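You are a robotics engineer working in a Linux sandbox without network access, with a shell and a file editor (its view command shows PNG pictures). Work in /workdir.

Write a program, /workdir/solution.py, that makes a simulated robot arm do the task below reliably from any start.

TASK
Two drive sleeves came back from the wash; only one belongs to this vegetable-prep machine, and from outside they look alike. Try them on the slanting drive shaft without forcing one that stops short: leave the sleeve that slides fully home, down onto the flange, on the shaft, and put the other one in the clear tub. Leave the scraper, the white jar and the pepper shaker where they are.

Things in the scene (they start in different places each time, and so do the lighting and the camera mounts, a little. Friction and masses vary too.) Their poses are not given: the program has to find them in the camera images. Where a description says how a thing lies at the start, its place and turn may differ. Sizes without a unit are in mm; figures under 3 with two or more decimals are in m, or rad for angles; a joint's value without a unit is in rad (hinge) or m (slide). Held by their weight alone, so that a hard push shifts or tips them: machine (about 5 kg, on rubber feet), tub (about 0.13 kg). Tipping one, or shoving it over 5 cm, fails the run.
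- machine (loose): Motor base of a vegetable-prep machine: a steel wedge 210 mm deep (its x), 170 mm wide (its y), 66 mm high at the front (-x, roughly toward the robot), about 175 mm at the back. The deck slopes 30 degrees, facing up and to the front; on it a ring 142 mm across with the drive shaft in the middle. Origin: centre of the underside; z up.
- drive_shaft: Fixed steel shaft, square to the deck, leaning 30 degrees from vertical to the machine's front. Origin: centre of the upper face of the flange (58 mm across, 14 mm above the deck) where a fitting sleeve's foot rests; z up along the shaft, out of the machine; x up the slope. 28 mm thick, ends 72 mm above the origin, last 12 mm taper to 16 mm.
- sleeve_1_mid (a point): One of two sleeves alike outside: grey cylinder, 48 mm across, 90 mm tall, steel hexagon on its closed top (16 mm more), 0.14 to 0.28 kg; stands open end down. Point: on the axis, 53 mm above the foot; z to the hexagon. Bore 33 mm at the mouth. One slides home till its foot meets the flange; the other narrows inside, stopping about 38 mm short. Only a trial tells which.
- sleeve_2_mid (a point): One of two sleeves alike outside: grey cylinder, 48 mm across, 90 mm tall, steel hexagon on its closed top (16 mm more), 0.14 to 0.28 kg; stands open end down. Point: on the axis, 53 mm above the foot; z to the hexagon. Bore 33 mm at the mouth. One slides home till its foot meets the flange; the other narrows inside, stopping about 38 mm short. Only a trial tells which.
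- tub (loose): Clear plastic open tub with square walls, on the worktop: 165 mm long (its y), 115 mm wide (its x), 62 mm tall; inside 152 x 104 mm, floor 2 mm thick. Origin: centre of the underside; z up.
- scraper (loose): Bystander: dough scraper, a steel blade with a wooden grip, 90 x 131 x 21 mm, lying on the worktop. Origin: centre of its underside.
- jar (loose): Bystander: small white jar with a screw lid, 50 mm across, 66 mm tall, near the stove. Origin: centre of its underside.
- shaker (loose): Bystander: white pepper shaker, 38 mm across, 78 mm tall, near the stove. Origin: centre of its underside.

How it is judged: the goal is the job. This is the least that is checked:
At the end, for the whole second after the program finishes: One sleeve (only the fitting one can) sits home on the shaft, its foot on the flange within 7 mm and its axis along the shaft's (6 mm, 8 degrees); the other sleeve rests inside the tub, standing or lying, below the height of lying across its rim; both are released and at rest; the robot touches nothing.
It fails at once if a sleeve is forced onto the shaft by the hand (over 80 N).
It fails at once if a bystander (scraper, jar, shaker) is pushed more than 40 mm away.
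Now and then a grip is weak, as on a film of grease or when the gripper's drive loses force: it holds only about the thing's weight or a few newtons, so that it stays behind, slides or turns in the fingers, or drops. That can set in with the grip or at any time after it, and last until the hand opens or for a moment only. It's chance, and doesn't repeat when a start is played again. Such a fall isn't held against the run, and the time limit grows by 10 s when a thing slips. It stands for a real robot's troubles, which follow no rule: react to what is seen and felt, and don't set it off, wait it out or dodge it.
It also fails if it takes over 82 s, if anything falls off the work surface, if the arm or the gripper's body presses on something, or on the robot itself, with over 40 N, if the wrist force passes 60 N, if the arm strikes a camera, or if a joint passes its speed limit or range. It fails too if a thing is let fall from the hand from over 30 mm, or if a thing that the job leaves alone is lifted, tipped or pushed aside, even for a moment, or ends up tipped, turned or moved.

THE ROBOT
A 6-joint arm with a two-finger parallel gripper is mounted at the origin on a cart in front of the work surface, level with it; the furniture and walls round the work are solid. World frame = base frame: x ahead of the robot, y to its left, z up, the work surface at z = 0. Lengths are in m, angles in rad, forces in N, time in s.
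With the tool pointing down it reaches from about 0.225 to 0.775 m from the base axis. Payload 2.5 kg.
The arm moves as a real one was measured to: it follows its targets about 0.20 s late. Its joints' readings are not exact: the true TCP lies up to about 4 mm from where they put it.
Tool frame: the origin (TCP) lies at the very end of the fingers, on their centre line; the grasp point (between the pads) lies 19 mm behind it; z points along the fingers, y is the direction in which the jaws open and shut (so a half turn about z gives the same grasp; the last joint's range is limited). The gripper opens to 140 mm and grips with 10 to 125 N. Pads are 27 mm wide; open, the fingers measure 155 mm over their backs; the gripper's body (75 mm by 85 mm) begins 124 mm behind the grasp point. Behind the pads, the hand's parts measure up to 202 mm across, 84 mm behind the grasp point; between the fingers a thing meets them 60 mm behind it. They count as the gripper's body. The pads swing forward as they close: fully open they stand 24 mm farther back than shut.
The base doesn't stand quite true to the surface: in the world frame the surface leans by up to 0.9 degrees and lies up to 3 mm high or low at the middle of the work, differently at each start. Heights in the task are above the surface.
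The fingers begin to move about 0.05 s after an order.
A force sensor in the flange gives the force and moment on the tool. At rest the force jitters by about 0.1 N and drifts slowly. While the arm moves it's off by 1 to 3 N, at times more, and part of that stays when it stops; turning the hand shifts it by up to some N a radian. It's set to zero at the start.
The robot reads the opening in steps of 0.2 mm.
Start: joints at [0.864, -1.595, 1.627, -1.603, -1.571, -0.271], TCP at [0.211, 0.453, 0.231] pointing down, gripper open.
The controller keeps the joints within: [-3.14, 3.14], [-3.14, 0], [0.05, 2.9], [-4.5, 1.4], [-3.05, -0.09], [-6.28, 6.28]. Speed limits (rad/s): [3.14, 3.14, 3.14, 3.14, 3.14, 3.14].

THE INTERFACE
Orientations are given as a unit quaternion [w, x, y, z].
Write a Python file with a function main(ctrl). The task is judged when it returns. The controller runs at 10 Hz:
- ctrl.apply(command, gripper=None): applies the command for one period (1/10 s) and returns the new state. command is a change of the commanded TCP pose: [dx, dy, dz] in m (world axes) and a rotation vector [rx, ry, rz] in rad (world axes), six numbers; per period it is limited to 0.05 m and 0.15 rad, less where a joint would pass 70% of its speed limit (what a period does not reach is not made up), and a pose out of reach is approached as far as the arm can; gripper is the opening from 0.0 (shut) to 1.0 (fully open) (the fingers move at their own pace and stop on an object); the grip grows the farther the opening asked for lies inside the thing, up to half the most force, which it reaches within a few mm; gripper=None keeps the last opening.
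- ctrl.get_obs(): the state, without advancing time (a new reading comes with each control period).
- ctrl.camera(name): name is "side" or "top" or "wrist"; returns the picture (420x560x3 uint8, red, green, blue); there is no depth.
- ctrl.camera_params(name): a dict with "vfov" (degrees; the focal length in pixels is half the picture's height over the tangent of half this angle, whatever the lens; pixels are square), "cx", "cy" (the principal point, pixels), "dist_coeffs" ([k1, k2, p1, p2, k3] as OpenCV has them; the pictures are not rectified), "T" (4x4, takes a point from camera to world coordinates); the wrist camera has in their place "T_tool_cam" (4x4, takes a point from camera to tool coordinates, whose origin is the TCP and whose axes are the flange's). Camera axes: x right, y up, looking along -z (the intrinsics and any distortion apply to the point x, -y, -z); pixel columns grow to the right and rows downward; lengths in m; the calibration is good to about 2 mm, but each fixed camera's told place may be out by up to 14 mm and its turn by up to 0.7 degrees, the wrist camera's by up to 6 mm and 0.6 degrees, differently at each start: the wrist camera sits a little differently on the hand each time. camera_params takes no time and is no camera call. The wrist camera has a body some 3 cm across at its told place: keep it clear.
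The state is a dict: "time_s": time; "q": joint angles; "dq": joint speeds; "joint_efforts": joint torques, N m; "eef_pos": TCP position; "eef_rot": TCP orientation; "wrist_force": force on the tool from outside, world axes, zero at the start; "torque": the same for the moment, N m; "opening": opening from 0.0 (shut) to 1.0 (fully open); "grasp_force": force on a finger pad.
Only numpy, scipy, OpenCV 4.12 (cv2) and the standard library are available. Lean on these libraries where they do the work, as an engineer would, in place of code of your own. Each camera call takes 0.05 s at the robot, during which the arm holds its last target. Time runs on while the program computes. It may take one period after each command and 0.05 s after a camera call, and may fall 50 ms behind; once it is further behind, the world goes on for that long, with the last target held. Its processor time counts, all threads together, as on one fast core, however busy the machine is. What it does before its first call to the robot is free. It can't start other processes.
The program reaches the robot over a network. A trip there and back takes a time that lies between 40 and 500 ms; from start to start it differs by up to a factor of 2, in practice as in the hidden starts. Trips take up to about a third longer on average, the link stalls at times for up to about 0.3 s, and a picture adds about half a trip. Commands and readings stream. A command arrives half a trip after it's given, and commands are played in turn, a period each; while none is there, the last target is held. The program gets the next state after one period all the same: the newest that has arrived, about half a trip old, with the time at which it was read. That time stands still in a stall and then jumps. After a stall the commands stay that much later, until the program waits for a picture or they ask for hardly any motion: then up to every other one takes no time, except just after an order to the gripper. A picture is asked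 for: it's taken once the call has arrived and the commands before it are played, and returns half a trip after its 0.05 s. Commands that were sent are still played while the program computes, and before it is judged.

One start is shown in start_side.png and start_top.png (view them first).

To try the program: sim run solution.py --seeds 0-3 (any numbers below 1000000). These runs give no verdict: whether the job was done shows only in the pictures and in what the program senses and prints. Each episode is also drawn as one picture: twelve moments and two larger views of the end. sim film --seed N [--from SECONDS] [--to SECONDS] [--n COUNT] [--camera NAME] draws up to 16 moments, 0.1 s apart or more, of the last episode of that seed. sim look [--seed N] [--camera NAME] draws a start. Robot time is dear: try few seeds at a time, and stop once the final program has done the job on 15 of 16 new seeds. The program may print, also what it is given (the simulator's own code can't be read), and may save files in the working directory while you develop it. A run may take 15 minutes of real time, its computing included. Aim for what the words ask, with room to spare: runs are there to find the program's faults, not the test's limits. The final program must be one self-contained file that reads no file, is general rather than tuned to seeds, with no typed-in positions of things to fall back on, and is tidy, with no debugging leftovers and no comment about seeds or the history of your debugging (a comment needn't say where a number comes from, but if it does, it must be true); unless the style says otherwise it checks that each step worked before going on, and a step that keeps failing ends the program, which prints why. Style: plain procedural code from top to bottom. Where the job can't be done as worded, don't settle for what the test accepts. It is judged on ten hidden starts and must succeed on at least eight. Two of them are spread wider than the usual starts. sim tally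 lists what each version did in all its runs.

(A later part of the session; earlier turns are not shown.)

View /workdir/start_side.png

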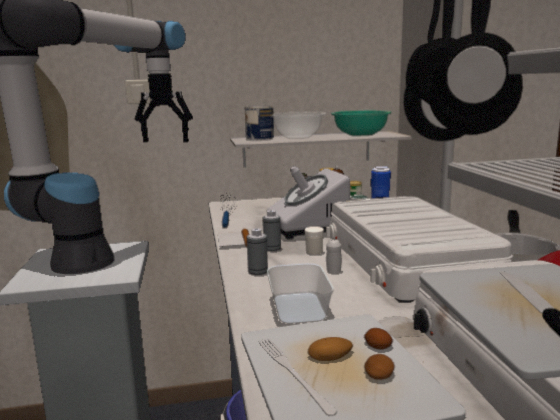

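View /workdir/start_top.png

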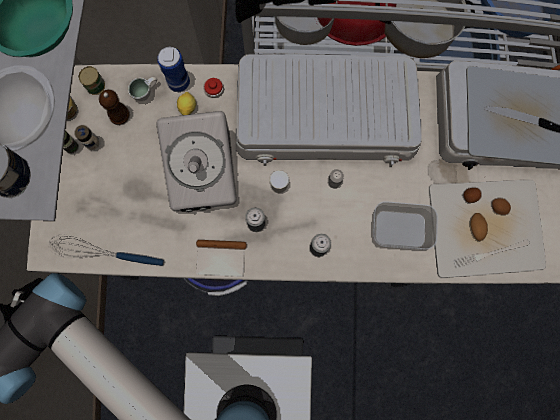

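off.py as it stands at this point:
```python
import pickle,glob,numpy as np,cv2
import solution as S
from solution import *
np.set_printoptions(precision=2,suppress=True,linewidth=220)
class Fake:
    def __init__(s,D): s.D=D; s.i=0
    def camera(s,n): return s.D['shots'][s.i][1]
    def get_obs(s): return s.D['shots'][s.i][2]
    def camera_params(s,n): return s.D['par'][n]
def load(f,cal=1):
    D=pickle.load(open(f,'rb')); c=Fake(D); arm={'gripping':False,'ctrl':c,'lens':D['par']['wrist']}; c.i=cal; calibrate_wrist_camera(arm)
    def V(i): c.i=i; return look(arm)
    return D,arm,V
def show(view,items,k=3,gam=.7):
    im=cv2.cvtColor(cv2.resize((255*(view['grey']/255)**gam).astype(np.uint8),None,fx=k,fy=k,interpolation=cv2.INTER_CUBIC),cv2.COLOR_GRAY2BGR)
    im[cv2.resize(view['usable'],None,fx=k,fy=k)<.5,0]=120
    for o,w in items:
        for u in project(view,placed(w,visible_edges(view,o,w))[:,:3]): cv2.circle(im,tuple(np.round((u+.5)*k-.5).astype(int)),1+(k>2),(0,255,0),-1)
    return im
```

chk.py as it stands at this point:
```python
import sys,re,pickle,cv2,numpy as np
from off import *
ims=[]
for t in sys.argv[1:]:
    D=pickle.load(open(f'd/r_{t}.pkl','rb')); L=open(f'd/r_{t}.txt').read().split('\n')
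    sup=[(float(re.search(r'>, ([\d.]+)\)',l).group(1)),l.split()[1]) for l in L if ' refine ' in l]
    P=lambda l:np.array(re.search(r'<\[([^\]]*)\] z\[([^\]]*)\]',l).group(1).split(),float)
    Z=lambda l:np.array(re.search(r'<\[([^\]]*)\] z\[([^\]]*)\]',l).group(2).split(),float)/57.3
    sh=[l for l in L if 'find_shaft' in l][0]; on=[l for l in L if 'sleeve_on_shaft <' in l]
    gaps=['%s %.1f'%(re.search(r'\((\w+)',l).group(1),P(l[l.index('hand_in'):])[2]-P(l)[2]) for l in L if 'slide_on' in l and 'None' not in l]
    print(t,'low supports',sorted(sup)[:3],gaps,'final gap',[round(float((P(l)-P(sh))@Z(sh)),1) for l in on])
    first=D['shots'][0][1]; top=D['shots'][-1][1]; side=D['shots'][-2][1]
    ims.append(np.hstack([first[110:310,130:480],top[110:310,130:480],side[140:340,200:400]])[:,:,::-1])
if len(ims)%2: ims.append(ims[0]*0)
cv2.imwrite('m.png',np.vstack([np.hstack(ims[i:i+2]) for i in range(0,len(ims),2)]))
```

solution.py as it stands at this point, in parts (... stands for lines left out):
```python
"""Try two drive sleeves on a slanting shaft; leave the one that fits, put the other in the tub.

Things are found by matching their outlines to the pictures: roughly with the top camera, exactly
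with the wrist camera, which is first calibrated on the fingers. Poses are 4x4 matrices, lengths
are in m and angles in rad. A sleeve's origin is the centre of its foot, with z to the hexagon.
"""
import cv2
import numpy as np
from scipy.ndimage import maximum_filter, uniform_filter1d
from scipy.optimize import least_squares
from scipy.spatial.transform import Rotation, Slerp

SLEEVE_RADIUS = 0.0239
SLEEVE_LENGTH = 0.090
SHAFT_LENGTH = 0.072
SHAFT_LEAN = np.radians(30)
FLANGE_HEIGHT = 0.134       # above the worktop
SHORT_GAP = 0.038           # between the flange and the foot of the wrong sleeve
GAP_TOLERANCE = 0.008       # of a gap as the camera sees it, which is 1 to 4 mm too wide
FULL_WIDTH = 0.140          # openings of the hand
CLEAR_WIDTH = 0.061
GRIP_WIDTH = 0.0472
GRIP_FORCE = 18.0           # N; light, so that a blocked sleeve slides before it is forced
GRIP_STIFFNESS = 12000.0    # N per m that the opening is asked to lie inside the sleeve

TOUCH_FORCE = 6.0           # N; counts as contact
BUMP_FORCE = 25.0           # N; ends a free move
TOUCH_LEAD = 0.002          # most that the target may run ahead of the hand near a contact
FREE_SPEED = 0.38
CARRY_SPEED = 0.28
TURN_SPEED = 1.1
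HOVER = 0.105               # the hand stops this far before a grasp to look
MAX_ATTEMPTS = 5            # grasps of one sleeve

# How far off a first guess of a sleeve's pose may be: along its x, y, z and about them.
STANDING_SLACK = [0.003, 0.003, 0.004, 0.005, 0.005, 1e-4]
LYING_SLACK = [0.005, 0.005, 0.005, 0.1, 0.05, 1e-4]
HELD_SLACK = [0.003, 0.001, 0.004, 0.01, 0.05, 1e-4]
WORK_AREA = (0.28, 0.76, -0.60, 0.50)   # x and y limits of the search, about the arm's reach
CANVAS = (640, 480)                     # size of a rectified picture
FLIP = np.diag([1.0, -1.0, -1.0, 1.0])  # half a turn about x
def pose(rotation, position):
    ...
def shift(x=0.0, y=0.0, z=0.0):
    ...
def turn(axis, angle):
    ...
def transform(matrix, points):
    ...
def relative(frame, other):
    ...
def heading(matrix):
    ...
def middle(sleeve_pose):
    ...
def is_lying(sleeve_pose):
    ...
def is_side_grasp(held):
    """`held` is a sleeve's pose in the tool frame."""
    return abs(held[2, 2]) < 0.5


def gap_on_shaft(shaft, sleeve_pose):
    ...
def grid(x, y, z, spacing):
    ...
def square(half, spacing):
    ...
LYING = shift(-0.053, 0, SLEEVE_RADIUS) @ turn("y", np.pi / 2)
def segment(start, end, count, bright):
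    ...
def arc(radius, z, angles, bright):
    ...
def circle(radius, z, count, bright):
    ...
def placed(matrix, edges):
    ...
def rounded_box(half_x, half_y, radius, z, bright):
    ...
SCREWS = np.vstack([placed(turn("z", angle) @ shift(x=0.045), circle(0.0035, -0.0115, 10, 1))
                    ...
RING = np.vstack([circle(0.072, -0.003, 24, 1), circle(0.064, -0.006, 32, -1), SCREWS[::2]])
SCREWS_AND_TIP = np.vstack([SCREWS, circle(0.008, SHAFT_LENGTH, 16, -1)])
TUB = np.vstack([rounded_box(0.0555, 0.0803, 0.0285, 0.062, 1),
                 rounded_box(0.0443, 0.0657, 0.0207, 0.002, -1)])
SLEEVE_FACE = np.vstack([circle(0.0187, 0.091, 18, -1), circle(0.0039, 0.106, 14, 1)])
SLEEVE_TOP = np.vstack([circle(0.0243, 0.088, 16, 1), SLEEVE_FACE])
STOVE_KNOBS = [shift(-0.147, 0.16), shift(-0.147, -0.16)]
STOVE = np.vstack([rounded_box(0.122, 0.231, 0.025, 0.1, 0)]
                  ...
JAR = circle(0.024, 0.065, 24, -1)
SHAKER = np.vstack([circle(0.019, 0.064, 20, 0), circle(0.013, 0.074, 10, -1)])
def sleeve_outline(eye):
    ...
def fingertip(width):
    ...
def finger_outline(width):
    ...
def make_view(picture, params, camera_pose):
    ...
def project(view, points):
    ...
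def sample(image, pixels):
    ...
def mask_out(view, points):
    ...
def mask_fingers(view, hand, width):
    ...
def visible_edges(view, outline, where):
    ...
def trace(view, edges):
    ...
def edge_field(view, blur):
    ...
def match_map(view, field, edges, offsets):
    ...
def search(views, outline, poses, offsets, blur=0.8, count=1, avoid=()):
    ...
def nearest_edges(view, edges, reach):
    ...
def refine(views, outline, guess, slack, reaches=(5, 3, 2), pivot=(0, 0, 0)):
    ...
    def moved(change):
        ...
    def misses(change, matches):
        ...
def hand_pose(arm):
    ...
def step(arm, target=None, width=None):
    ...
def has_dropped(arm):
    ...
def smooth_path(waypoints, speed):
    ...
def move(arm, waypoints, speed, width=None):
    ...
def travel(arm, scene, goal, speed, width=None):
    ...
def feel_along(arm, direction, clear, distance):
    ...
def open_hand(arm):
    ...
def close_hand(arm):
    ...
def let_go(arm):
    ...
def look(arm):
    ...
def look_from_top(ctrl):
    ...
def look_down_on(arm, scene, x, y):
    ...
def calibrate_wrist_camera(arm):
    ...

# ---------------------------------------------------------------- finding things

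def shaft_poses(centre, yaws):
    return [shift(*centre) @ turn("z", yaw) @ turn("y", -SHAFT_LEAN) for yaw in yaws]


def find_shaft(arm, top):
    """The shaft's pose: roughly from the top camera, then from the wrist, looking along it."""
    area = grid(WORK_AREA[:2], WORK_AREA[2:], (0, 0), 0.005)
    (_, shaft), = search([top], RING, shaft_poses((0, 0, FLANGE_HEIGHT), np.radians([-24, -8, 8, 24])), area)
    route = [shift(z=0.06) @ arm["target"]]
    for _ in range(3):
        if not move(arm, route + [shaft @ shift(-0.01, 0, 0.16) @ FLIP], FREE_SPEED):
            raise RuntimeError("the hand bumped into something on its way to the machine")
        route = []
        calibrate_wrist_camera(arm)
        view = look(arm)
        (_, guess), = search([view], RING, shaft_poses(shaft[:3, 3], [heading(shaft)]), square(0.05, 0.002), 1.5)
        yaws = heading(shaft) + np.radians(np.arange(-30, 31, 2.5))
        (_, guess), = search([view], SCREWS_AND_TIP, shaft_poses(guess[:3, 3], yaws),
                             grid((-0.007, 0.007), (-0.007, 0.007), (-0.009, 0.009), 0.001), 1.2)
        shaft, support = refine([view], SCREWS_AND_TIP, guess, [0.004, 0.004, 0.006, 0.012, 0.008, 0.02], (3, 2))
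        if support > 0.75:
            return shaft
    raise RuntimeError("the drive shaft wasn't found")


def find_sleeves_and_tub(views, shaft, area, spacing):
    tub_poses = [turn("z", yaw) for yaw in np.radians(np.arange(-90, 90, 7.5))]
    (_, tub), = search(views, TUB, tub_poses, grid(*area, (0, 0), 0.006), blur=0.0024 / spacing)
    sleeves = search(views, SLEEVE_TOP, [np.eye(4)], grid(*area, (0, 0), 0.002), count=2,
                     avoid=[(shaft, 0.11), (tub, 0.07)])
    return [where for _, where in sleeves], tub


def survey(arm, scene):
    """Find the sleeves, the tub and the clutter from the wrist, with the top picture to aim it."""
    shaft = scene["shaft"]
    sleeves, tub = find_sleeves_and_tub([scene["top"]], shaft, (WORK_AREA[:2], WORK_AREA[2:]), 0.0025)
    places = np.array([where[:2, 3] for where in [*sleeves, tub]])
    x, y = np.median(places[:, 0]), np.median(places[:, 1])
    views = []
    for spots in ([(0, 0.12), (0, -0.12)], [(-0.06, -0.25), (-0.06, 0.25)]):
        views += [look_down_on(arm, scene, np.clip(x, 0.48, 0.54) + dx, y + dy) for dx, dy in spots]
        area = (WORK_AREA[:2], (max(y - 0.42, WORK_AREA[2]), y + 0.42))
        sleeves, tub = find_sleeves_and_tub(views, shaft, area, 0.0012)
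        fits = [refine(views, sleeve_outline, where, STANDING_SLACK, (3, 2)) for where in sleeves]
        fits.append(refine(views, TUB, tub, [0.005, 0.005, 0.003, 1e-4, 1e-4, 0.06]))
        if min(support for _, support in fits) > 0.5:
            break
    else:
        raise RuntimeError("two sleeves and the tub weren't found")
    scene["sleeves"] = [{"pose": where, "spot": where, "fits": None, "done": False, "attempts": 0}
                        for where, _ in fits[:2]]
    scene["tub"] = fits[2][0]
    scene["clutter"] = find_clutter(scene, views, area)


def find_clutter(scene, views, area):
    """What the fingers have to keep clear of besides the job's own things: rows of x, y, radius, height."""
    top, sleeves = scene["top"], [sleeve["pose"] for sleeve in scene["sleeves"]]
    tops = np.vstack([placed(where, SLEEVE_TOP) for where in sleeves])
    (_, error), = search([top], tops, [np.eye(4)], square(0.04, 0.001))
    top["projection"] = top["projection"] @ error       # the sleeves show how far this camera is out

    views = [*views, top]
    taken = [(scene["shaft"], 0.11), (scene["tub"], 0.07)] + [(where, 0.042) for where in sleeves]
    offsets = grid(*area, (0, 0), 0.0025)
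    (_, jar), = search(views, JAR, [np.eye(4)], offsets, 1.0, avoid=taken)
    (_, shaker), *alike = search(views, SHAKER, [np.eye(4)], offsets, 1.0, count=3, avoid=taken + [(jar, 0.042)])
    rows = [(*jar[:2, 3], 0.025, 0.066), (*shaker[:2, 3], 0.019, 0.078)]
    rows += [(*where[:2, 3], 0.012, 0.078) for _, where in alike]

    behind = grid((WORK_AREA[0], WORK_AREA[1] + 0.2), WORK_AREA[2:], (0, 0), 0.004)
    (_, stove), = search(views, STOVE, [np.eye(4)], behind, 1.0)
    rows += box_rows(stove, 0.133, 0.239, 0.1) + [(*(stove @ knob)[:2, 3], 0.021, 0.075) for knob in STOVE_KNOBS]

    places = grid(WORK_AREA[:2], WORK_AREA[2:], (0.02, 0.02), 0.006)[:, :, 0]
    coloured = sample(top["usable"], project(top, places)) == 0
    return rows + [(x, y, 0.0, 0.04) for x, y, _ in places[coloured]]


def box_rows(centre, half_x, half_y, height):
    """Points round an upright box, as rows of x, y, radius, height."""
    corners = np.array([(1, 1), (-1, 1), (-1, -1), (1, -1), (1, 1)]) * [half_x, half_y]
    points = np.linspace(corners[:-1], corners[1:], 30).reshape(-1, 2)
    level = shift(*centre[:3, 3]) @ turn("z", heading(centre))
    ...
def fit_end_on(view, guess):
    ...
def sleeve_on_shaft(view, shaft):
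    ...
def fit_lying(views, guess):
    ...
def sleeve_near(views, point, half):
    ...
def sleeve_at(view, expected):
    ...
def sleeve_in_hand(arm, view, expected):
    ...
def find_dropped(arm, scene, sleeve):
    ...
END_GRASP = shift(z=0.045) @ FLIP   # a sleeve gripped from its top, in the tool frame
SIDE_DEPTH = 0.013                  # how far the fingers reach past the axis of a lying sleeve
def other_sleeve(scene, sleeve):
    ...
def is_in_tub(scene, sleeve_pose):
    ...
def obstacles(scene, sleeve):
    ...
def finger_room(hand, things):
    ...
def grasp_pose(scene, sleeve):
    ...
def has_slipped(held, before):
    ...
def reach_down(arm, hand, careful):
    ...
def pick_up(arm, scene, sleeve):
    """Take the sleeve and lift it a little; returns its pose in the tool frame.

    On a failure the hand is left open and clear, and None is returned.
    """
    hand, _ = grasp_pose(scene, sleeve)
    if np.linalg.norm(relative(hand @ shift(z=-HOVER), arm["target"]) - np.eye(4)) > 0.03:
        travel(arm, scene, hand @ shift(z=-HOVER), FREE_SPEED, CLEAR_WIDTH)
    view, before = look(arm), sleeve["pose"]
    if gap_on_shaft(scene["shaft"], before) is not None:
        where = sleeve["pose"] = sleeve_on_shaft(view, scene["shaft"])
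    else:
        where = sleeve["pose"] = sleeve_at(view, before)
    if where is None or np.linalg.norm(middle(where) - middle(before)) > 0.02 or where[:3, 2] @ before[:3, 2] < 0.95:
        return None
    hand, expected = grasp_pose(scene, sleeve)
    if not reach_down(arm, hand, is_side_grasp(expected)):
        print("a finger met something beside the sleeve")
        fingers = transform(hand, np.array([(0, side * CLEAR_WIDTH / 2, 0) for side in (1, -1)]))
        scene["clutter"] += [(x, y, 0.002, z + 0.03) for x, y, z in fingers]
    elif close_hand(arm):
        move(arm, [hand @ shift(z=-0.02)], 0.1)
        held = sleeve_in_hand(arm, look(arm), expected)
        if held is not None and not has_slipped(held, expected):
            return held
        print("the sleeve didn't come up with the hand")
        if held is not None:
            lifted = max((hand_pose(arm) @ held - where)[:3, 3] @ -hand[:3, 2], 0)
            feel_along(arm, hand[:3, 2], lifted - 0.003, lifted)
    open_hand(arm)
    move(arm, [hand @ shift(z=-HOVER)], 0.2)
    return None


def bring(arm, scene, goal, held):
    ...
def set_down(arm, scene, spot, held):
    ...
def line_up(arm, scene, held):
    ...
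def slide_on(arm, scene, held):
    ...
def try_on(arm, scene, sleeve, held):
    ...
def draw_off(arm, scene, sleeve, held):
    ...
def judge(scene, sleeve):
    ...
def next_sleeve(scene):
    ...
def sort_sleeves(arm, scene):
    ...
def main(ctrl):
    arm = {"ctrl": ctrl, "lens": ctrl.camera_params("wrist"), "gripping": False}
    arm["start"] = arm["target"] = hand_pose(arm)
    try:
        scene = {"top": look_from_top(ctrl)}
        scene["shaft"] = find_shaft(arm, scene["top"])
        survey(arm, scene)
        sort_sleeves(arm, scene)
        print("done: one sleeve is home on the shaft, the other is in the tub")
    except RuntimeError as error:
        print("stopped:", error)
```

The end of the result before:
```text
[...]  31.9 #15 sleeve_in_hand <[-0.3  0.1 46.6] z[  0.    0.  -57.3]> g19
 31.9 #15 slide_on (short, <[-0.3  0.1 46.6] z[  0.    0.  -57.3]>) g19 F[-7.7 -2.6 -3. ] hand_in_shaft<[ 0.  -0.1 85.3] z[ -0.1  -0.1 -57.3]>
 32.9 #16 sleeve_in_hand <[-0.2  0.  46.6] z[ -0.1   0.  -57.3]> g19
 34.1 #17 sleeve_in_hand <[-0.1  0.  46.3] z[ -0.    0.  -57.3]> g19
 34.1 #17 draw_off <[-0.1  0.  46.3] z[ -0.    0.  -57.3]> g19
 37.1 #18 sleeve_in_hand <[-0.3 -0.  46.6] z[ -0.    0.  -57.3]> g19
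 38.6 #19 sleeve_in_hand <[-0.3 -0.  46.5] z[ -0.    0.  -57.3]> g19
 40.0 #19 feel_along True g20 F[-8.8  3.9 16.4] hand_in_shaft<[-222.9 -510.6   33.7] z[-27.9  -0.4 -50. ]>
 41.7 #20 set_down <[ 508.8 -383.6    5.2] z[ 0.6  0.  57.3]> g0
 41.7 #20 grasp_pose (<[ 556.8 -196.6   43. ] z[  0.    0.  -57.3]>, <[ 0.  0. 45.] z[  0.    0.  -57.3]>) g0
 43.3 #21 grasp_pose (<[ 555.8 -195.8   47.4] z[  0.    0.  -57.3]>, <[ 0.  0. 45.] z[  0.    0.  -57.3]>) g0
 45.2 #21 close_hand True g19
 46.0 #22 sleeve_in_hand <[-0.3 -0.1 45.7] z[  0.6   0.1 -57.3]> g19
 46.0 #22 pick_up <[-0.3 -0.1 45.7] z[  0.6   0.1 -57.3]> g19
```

```bash
cd /workdir; cat solution.py wrap.py > dev.py; sim run dev.py --seeds 105,110,111,123,129,146 | grep -v drawn | tee hard.txt; python3 chk.py $(grep -o "tag [0-9]*" hard.txt | cut -d' ' -f2); for t in $(grep -o "tag [0-9]*" hard.txt | cut -d' ' -f2); do grep -E "survey" d/r_$t.txt; done
```

View /workdir/m.png

```text
seed 105: ran (50.22 s, 3.53 s of it while the program computed)
  peaks (forces smoothed over 0.04 s; joint_speed as a share of its limit): {'wrist_N': 17.85, 'joint_speed': 0.41}
  printed:
    tag 266481
    trial: short
    trial: home
    done: one sleeve is home on the shaft, the other is in the tub
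seed 110: ran (40.21 s, 3.87 s of it while the program computed)
  peaks (forces smoothed over 0.04 s; joint_speed as a share of its limit): {'wrist_N': 22.03, 'joint_speed': 0.37}
  printed:
    tag 216723
    trial: home
    done: one sleeve is home on the shaft, the other is in the tub
seed 111: ran (48.36 s, 3.67 s of it while the program computed)
  peaks (forces smoothed over 0.04 s; joint_speed as a share of its limit): {'wrist_N': 20.02, 'joint_speed': 0.36}
  printed:
    tag 276638
    trial: short
    trial: home
    done: one sleeve is home on the shaft, the other is in the tub
seed 123: ran (48.57 s, 3.81 s of it while the program computed)
  peaks (forces smoothed over 0.04 s; joint_speed as a share of its limit): {'wrist_N': 17.96, 'joint_speed': 0.36}
  printed:
    tag 257535
    trial: short
    trial: home
    done: one sleeve is home on the shaft, the other is in the tub
seed 129: ran (47.56 s, 3.32 s of it while the program computed)
  peaks (forces smoothed over 0.04 s; joint_speed as a share of its limit): {'wrist_N': 21.09, 'joint_speed': 0.33}
  printed:
    tag 238034
    trial: short
    trial: home
    done: one sleeve is home on the shaft, the other is in the tub
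seed 146: ran (37.98 s, 3.57 s of it while the program computed)
  peaks (forces smoothed over 0.04 s; joint_speed as a share of its limit): {'wrist_N': 15.68, 'joint_speed': 0.36}
  printed:
    tag 274537
    trial: home
    done: one sleeve is home on the shaft, the other is in the tub
6 run
266481 low supports [(0.858, '#15'), (0.903, '#14'), (0.912, '#4')] ['short 39.1', 'home 1.2'] final gap [2.8]
216723 low supports [(0.465, '#12'), (0.476, '#6'), (0.894, '#5')] ['home 1.9'] final gap [3.0]
276638 low supports [(0.878, '#10'), (0.894, '#20'), (0.912, '#5')] ['short 39.8', 'home 1.7'] final gap [2.0]
257535 low supports [(0.913, '#2'), (0.921, '#10'), (0.921, '#11')] ['short 39.3', 'home 1.7'] final gap [2.4]
238034 low supports [(0.858, '#5'), (0.881, '#4'), (0.922, '#10')] ['short 39.3', 'home 1.9'] final gap [3.2]
274537 low supports [(0.858, '#4'), (0.891, '#2'), (0.912, '#4')] ['home 1.6'] final gap [3.3]
  9.6 #4 survey None g0[ 605.  -112.5  570.  -267.5  652.5 -352.5  702.5 -545.   933.    51.   667.  -427. ]
  9.6 #4 survey None g0[ 585.  -117.5  615.  -252.5  645.   -30.   652.5 -352.5  933.    51.   667.  -427. ]
  9.2 #4 survey None g0[ 590.  -137.5  580.  -217.5  360.   245.   640.   -30.   929.    47.   663.  -431. ]
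  9.9 #4 survey None g0[ 600.  -113.5  652.5 -353.5  605.  -191.   647.5  -28.5  937.    51.   671.  -427. ]
  9.0 #4 survey None g0[ 582.5 -102.5  575.  -175.   522.5 -510.   652.5 -357.5  933.    47.   667.  -431. ]
  9.1 #4 survey None g0[ 475.  -185.   710.    27.5  372.5 -480.   655.  -357.5  937.    47.   671.  -431. ]
```

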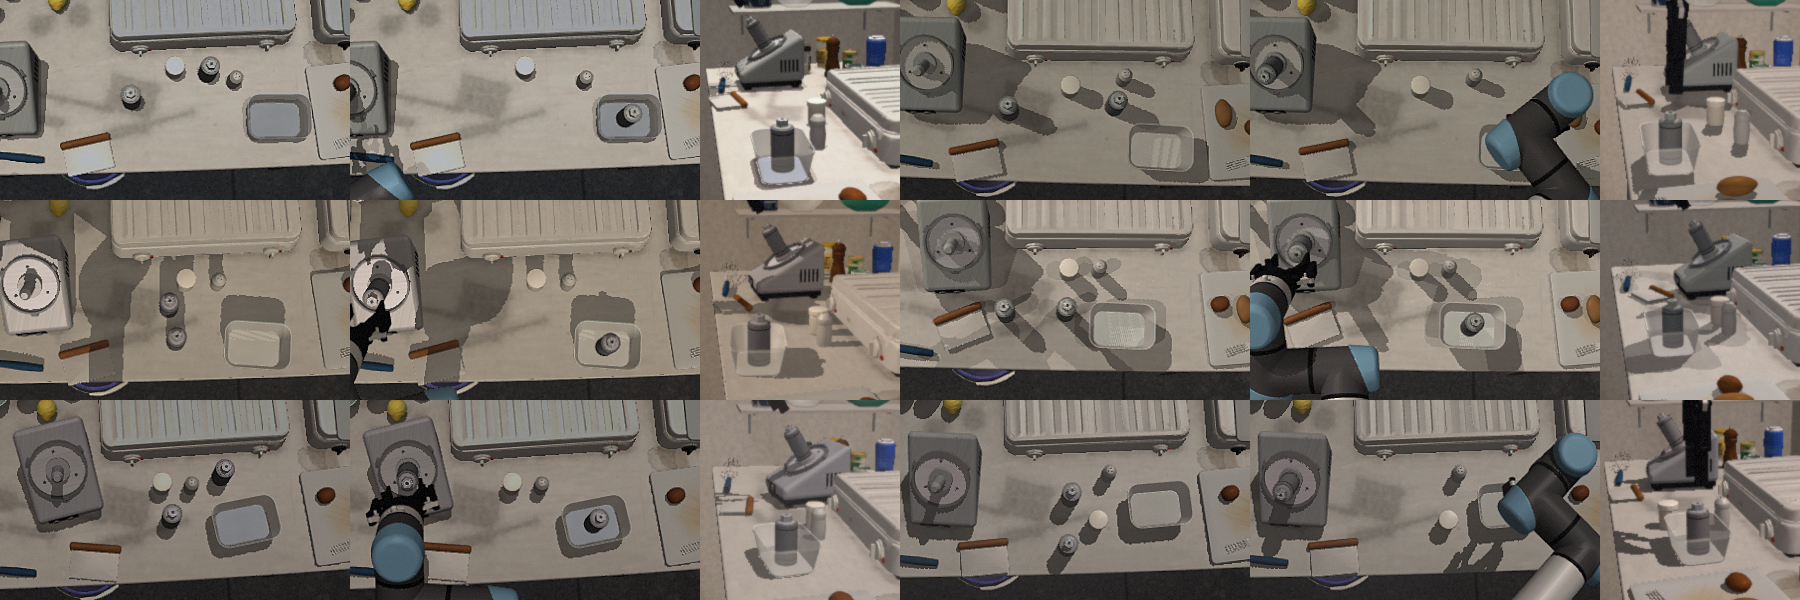

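```bash
cd /workdir; grep -E "#(5|6) " d/r_216723.txt | cut -c1-120; cat > t18.py <<'E'
from off import *
import re,os
def cyl(eye):
    d=np.hypot(*eye[:2]); h=np.arccos(.019/max(d,.02)); x,y=.019*np.cos(h),.019*np.sin(h)
    E=[circle(.019,.064,16,0),circle(.013,.074,10,-1),segment((x,-y,.06),(x,-y,0),5,1),segment((x,y,0),(x,y,.06),5,1),arc(.019,.064,np.pi+np.linspace(-1.2,1.2,6),1)]
    return placed(turn('z',np.arctan2(eye[1],eye[0])),np.vstack(E))
M=[SHAKER,np.vstack([SHAKER,circle(.020,.05,12,1)]),np.vstack([circle(.019,.064,20,0),circle(.014,.073,14,-1),circle(.017,.068,10,-1)])]
ims=[]
for f in sorted(glob.glob('d/r_*.pkl')):
    D,arm,V=load(f); views=[V(3),V(4)]; area=((.28,.76),(-.6,.2)); sh=shift(.57,.25)
    sl,tub=find_sleeves_and_tub(views,sh,area,.0012)
    top=make_view(D['shots'][0][1],D['par']['top'],D['par']['top']['T'])
    (s,e),=search([top],np.vstack([placed(w,SLEEVE_TOP) for w in sl]),[np.eye(4)],square(.04,.001)); top['projection']=top['projection']@e
    taken=[(sh,.13),(tub,.07),(sl[0],.042),(sl[1],.042)]+[(shift(.65,y),.025) for y in (-.032,-.352)]; off=grid((.36,.645),(-.45,.2),(0,0),.0025)
    j=search(views+[top],JAR,[np.eye(4)],off,1.,avoid=taken)
    print(f[4:10],*['| '+' '.join('%.2f(%d,%d)'%(s,*w[:2,3]*1000) for s,w in search(views+[top],m,[np.eye(4)],off,1.,count=2,avoid=taken+[(j[0][1],.042)])) for m in M])
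    if '274537' in f or '257535' in f:
        p=[.59,-.2,.05]
        ims.append(np.hstack([show(v,[],4,1)[u[1]-200:u[1]+200,u[0]-250:u[0]+250] for v in views+[top] for u in [np.maximum((project(v,np.array(p))*4).astype(int),250)]]))
cv2.imwrite('m.png',np.vstack(ims))
E
python3 t18.py
```

View /workdir/m.png

```text
 12.3 #5 search ((0.496, <[519.5  34.6  -0.9] z[-0.9  0.1 57.3]>)) g0
 12.3 #5 refine (<[521.2  36.1   3.1] z[-1.3 -0.4 57.3]>, 0.894) g0
 12.3 #5 grasp_pose (<[521.2  36.1  48.1] z[  0.    0.  -57.3]>, <[ 0.  0. 45.] z[  0.    0.  -57.3]>) g0
 14.6 #5 close_hand True g18
 15.6 #6 refine (<[521.3  36.6  29.2] z[ 1.4 -0.6 57.3]>, 0.476) g19
 15.7 #6 search ((0.417, <[519.   36.1  23.6] z[ 0.  -0.  57.3]>)) g19
 15.7 #6 search ((0.477, <[519.   36.1  23.6] z[ 0.  -0.  57.3]>)) g19
 15.7 #6 refine (<[520.1  36.7  22.3] z[-1.1 -0.5 57.3]>, 0.943) g19
 15.7 #6 sleeve_in_hand <[-0.9 -0.6 45.3] z[ -1.2   0.5 -57.3]> g19
 15.7 #6 pick_up <[-0.9 -0.6 45.3] z[ -1.2   0.5 -57.3]> g19
216723 | 0.32(615,-252) 0.29(552,-277) | 0.24(612,-254) 0.21(545,-182) | 0.31(550,-277) 0.27(617,-249)
229272 | 0.46(612,-237) 0.22(455,-442) | 0.40(612,-237) 0.15(480,-297) | 0.30(610,-237) 0.23(455,-440)
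231309 | 0.45(505,-169) 0.22(625,-322) | 0.32(502,-169) 0.17(452,-204) | 0.40(505,-169) 0.22(362,-274)
231802 | 0.35(605,-299) 0.30(467,162) | 0.29(597,-294) 0.24(470,165) | 0.28(600,-297) 0.25(487,132)
238034 | 0.40(575,-174) 0.25(532,65) | 0.37(575,-174) 0.19(535,62) | 0.24(540,67) 0.24(572,-177)
243216 | 0.48(475,-344) 0.21(360,52) | 0.46(475,-344) 0.14(532,-322) | 0.33(472,-344) 0.23(360,55)
246995 | 0.38(605,-309) 0.21(625,-274) | 0.34(605,-309) 0.14(525,-369) | 0.24(602,-307) 0.21(622,-272)
248645 | 0.45(572,-272) 0.21(362,-369) | 0.39(575,-272) 0.15(425,57) | 0.30(572,-269) 0.20(362,-404)
248877 | 0.44(582,-304) 0.20(622,-149) | 0.38(580,-302) 0.15(440,-254) | 0.34(580,-304) 0.19(622,-152)
251597 | 0.44(510,-157) 0.28(527,-12) | 0.41(512,-157) 0.29(527,-12) | 0.31(512,-157) 0.25(532,-194)
251652 | 0.44(610,-197) 0.21(467,35) | 0.40(610,-197) 0.17(482,-277) | 0.32(607,-199) 0.21(467,37)
257535 | 0.32(605,-192) 0.29(462,77) | 0.23(605,-192) 0.17(432,-349) | 0.26(602,-189) 0.24(362,-382)
259733 | 0.40(607,-237) 0.28(512,132) | 0.36(610,-237) 0.23(512,132) | 0.27(605,-237) 0.19(362,80)
262232 | 0.45(547,-182) 0.22(360,-447) | 0.42(550,-182) 0.14(557,27) | 0.31(547,-182) 0.22(360,-447)
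266481 | 0.47(570,-267) 0.23(395,-437) | 0.43(570,-267) 0.13(427,-299) | 0.32(567,-264) 0.23(397,-440)
270499 | 0.35(612,-254) 0.20(460,-224) | 0.31(605,-252) 0.14(462,-219) | 0.25(610,-254) 0.20(360,200)
272542 | 0.36(572,-407) 0.30(500,140) | 0.31(567,-402) 0.18(495,140) | 0.30(500,140) 0.28(570,-404)
274537 | 0.29(600,-219) 0.28(447,145) | 0.29(600,-219) 0.28(450,150) | 0.24(482,137) 0.22(502,-435)
276638 | 0.37(580,-217) 0.23(492,130) | 0.29(580,-217) 0.14(485,-102) | 0.31(582,-217) 0.21(472,-4)
278039 | 0.45(607,-244) 0.22(625,-152) | 0.39(607,-244) 0.13(430,52) | 0.32(605,-244) 0.21(362,110)
278648 | 0.36(615,-267) 0.21(362,200) | 0.32(607,-262) 0.13(427,65) | 0.25(610,-264) 0.23(362,200)
279262 | 0.35(607,-242) 0.31(532,72) | 0.32(610,-242) 0.20(532,72) | 0.29(535,75) 0.23(607,-242)
```

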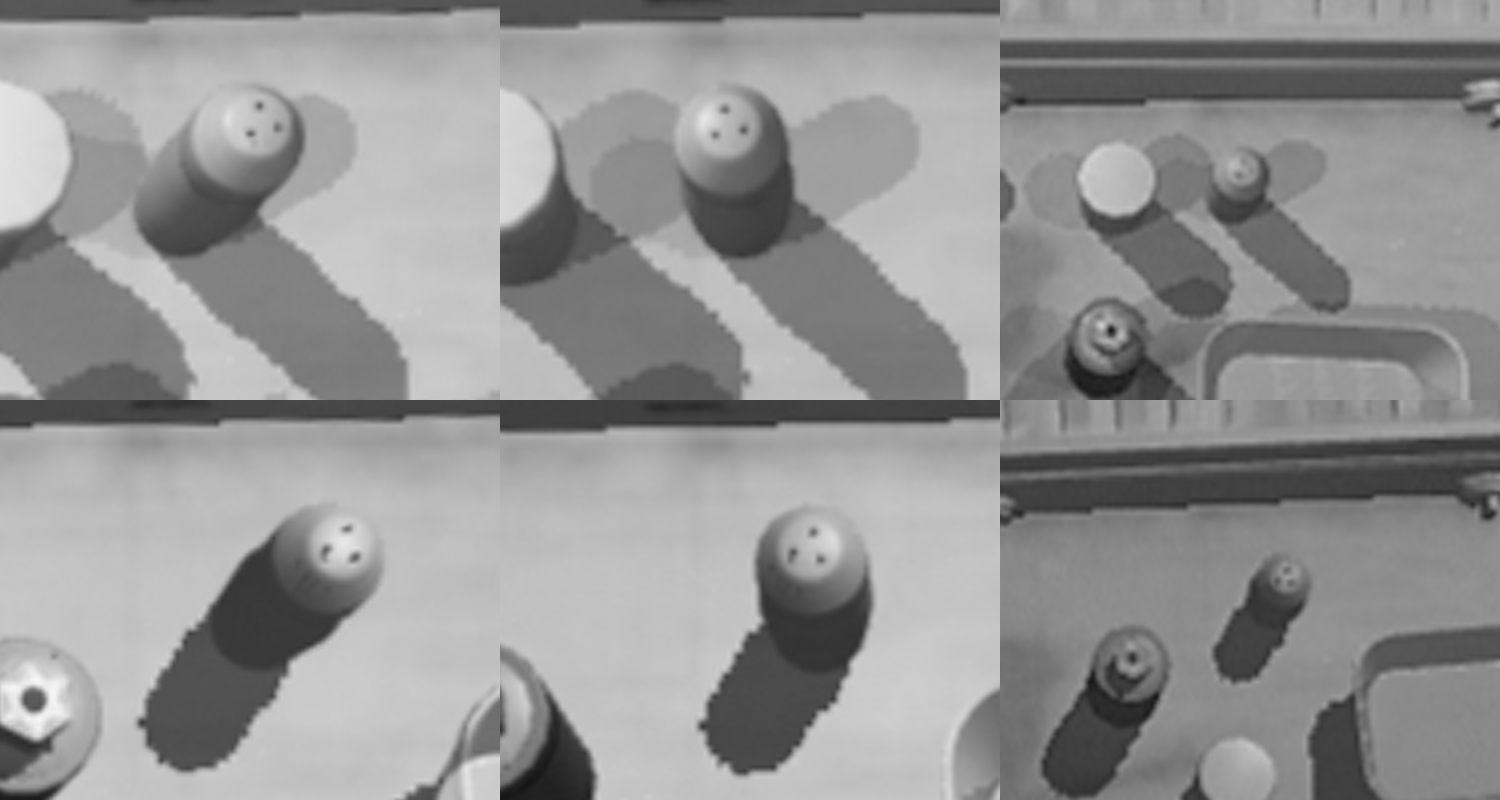

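```bash
cd /workdir; python3 - <<'E'
s=open('solution.py').read()
def rep(a,b):
    global s
    assert s.count(a)==1,(s.count(a),a); s=s.replace(a,b)
def cut(a,b,new):
    global s
    i=s.index(a); j=s.index(b,i); s=s[:i]+new+s[j:]
rep("find_clutter(scene, views, area)\n\n\ndef find_clutter(scene, views, area):","find_clutter(scene, views)\n\n\ndef find_clutter(scene, views):")
cut('''    views = [*views, top]''','''    places = grid(WORK_AREA[:2], WORK_AREA[2:], (0.02''','''    views = [*views, top]
    behind = grid((WORK_AREA[0], WORK_AREA[1] + 0.2), WORK_AREA[2:], (0, 0), 0.004)
    (_, stove), = search(views, STOVE, [np.eye(4)], behind, 1.0)
    knobs = [stove @ knob for knob in STOVE_KNOBS]
    rows = box_rows(stove, 0.133, 0.239, 0.1) + [(*knob[:2, 3], 0.021, 0.075) for knob in knobs]

    # The jar and the shaker are sought in front of the stove. The shaker is faint, so its runners-up count too.
    ys = [where[1, 3] for where in [*sleeves, scene["tub"]]]
    strip = grid((WORK_AREA[0], max(stove[0, 3] - 0.15, 0.6)), (min(ys) - 0.14, max(ys) + 0.2), (0, 0), 0.0025)
    taken = [(scene["shaft"], 0.11), (scene["tub"], 0.07)]
    taken += [(where, 0.042) for where in sleeves] + [(knob, 0.025) for knob in knobs]
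    (_, jar), = search(views, JAR, [np.eye(4)], strip, 1.0, avoid=taken)
    (_, shaker), *alike = search(views, SHAKER, [np.eye(4)], strip, 1.0, count=3, avoid=taken + [(jar, 0.042)])
    rows += [(*jar[:2, 3], 0.025, 0.066), (*shaker[:2, 3], 0.019, 0.078)]
    rows += [(*where[:2, 3], 0.012, 0.078) for _, where in alike]

''')
rep("max(stove[0, 3] - 0.15, 0.6)","max(stove[0, 3] - 0.15, *[where[0, 3] for where in sleeves])")
rep('''    strip = grid((WORK_AREA[0], max(stove[0, 3] - 0.15, *[where[0, 3] for where in sleeves])), (min(ys) - 0.14, max(ys) + 0.2), (0, 0), 0.0025)
''','''    far = max(stove[0, 3] - 0.15, *[where[0, 3] for where in sleeves])
    strip = grid((WORK_AREA[0], far), (min(ys) - 0.14, max(ys) + 0.2), (0, 0), 0.0025)
''')
rep('''def find_sleeves_and_tub(views, shaft, area, spacing):
''','''def find_sleeves_and_tub(views, shaft, area, pixel_size):
''')
rep("blur=0.0024 / spacing","blur=0.0024 / pixel_size")
rep('''FREE_SPEED = 0.38
CARRY_SPEED = 0.28
TURN_SPEED = 1.1
''','''FREE_SPEED = 0.38           # m/s
CARRY_SPEED = 0.28          # m/s
TURN_SPEED = 1.1            # rad/s
''')
rep('''are in m and angles in rad. A sleeve's origin is the centre of its foot, with z to the hexagon.
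''','''are in m and angles in rad. A sleeve's origin is the centre of its foot, with z to the hexagon;
`held` always means a sleeve's pose in the tool frame.
''')
rep('''    """`held` is a sleeve's pose in the tool frame."""
''','')
rep('''    if np.linalg.norm(relative(hand @ shift(z=-HOVER), arm["target"]) - np.eye(4)) > 0.03:
''','''    if not np.allclose(hand @ shift(z=-HOVER), arm["target"], atol=0.02):
''')
rep('''    if where is None or np.linalg.norm(middle(where) - middle(before)) > 0.02 or where[:3, 2] @ before[:3, 2] < 0.95:
        return None
''','''    if where is None:
        return None
    if np.linalg.norm(middle(where) - middle(before)) > 0.02 or where[:3, 2] @ before[:3, 2] < 0.95:
        print("the sleeve has moved since it was last seen")
        return None
''')
open('solution.py','w').write(s)
E
awk 'length>120{print FILENAME": "FNR": "length}' solution.py; python3 -m pyflakes solution.py 2>&1 | head -5
cat > t19.py <<'E'
from off import *
import re
for f in sorted(glob.glob('d/r_*.pkl')):
    D,arm,V=load(f); T=open(f[:-3]+'txt').read().split('\n')
    l=[l for l in T if 'find_shaft' in l][0]; m=re.search(r'<\[([^\]]*)\] z\[([^\]]*)\]',l); p,z=[np.array(g.split(),float) for g in m.groups()]
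    sh=shaft_poses(p/1000,[np.arctan2(-z[1],-z[0])])[0]; views=[V(3),V(4)]
    sl,tub=find_sleeves_and_tub(views,sh,((.28,.76),(-.6,.25)),.0012)
    sc=dict(top=make_view(D['shots'][0][1],D['par']['top'],D['par']['top']['T']),shaft=sh,tub=tub,sleeves=[{'pose':w} for w in sl])
    sc['clutter']=find_clutter(sc,views); r=np.array(sc['clutter'][122:126])[:,:2]*1000
    G=[grasp_pose(sc,s)[0] for s in sc['sleeves']]
    print(f[4:10],r.round().astype(int).tolist(),[(round(np.degrees(heading(h))),round(finger_room(h,obstacles(sc,s))*1000)) for h,s in zip(G,sc['sleeves'])])
E
python3 t19.py
```

```text
216723 [[585, -117], [618, -254], [553, -277], [520, 168]] [(115, 16), (-180, 22)]
229272 [[610, -119], [613, -236], [455, -441], [570, -464]] [(-180, 22), (-180, 22)]
231309 [[575, -123], [505, -168], [360, -276], [358, -136]] [(160, 15), (150, 21)]
231802 [[600, -93], [605, -301], [513, -510], [518, -468]] [(-180, 22), (-180, 22)]
238034 [[583, -101], [575, -176], [535, 62], [558, -228]] [(-180, 22), (170, 22)]
243216 [[598, -86], [473, -346], [360, 54], [625, -319]] [(-180, 22), (150, 22)]
246995 [[593, -86], [605, -308], [508, 147], [470, 177]] [(-180, 22), (-180, 22)]
248645 [[610, -104], [573, -272], [360, -369], [623, -467]] [(-180, 22), (-180, 22)]
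248877 [[610, -224], [583, -304], [623, -149], [360, -454]] [(145, 15), (-180, 22)]
251597 [[540, 29], [510, -156], [528, -14], [533, -194]] [(-180, 22), (-180, 22)]
251652 [[565, -107], [610, -199], [468, 36], [360, 71]] [(-180, 22), (105, 17)]
257535 [[600, -114], [605, -192], [460, 76], [510, 228]] [(-180, 21), (150, 13)]
259733 [[610, -92], [608, -237], [513, 133], [368, -480]] [(-180, 22), (-180, 22)]
262232 [[578, -115], [548, -182], [525, 178], [618, -12]] [(-180, 22), (125, 16)]
266481 [[605, -113], [570, -268], [368, -471], [395, -438]] [(-150, 22), (-180, 22)]
270499 [[598, -154], [613, -256], [488, 161], [328, 51]] [(-180, 22), (-180, 22)]
272542 [[588, -101], [568, -404], [530, 81], [360, -216]] [(-145, 22), (-180, 22)]
274537 [[475, -185], [373, -480], [600, -220], [470, -288]] [(-180, 22), (-180, 22)]
276638 [[590, -136], [580, -218], [358, -258], [473, -3]] [(-180, 22), (-180, 22)]
278039 [[613, -110], [608, -245], [503, 175], [628, -150]] [(-180, 22), (-180, 22)]
278648 [[610, -86], [613, -266], [495, 169], [325, 82]] [(-180, 22), (-180, 22)]
279262 [[583, -94], [610, -244], [533, 71], [553, -516]] [(-180, 22), (175, 22)]
```

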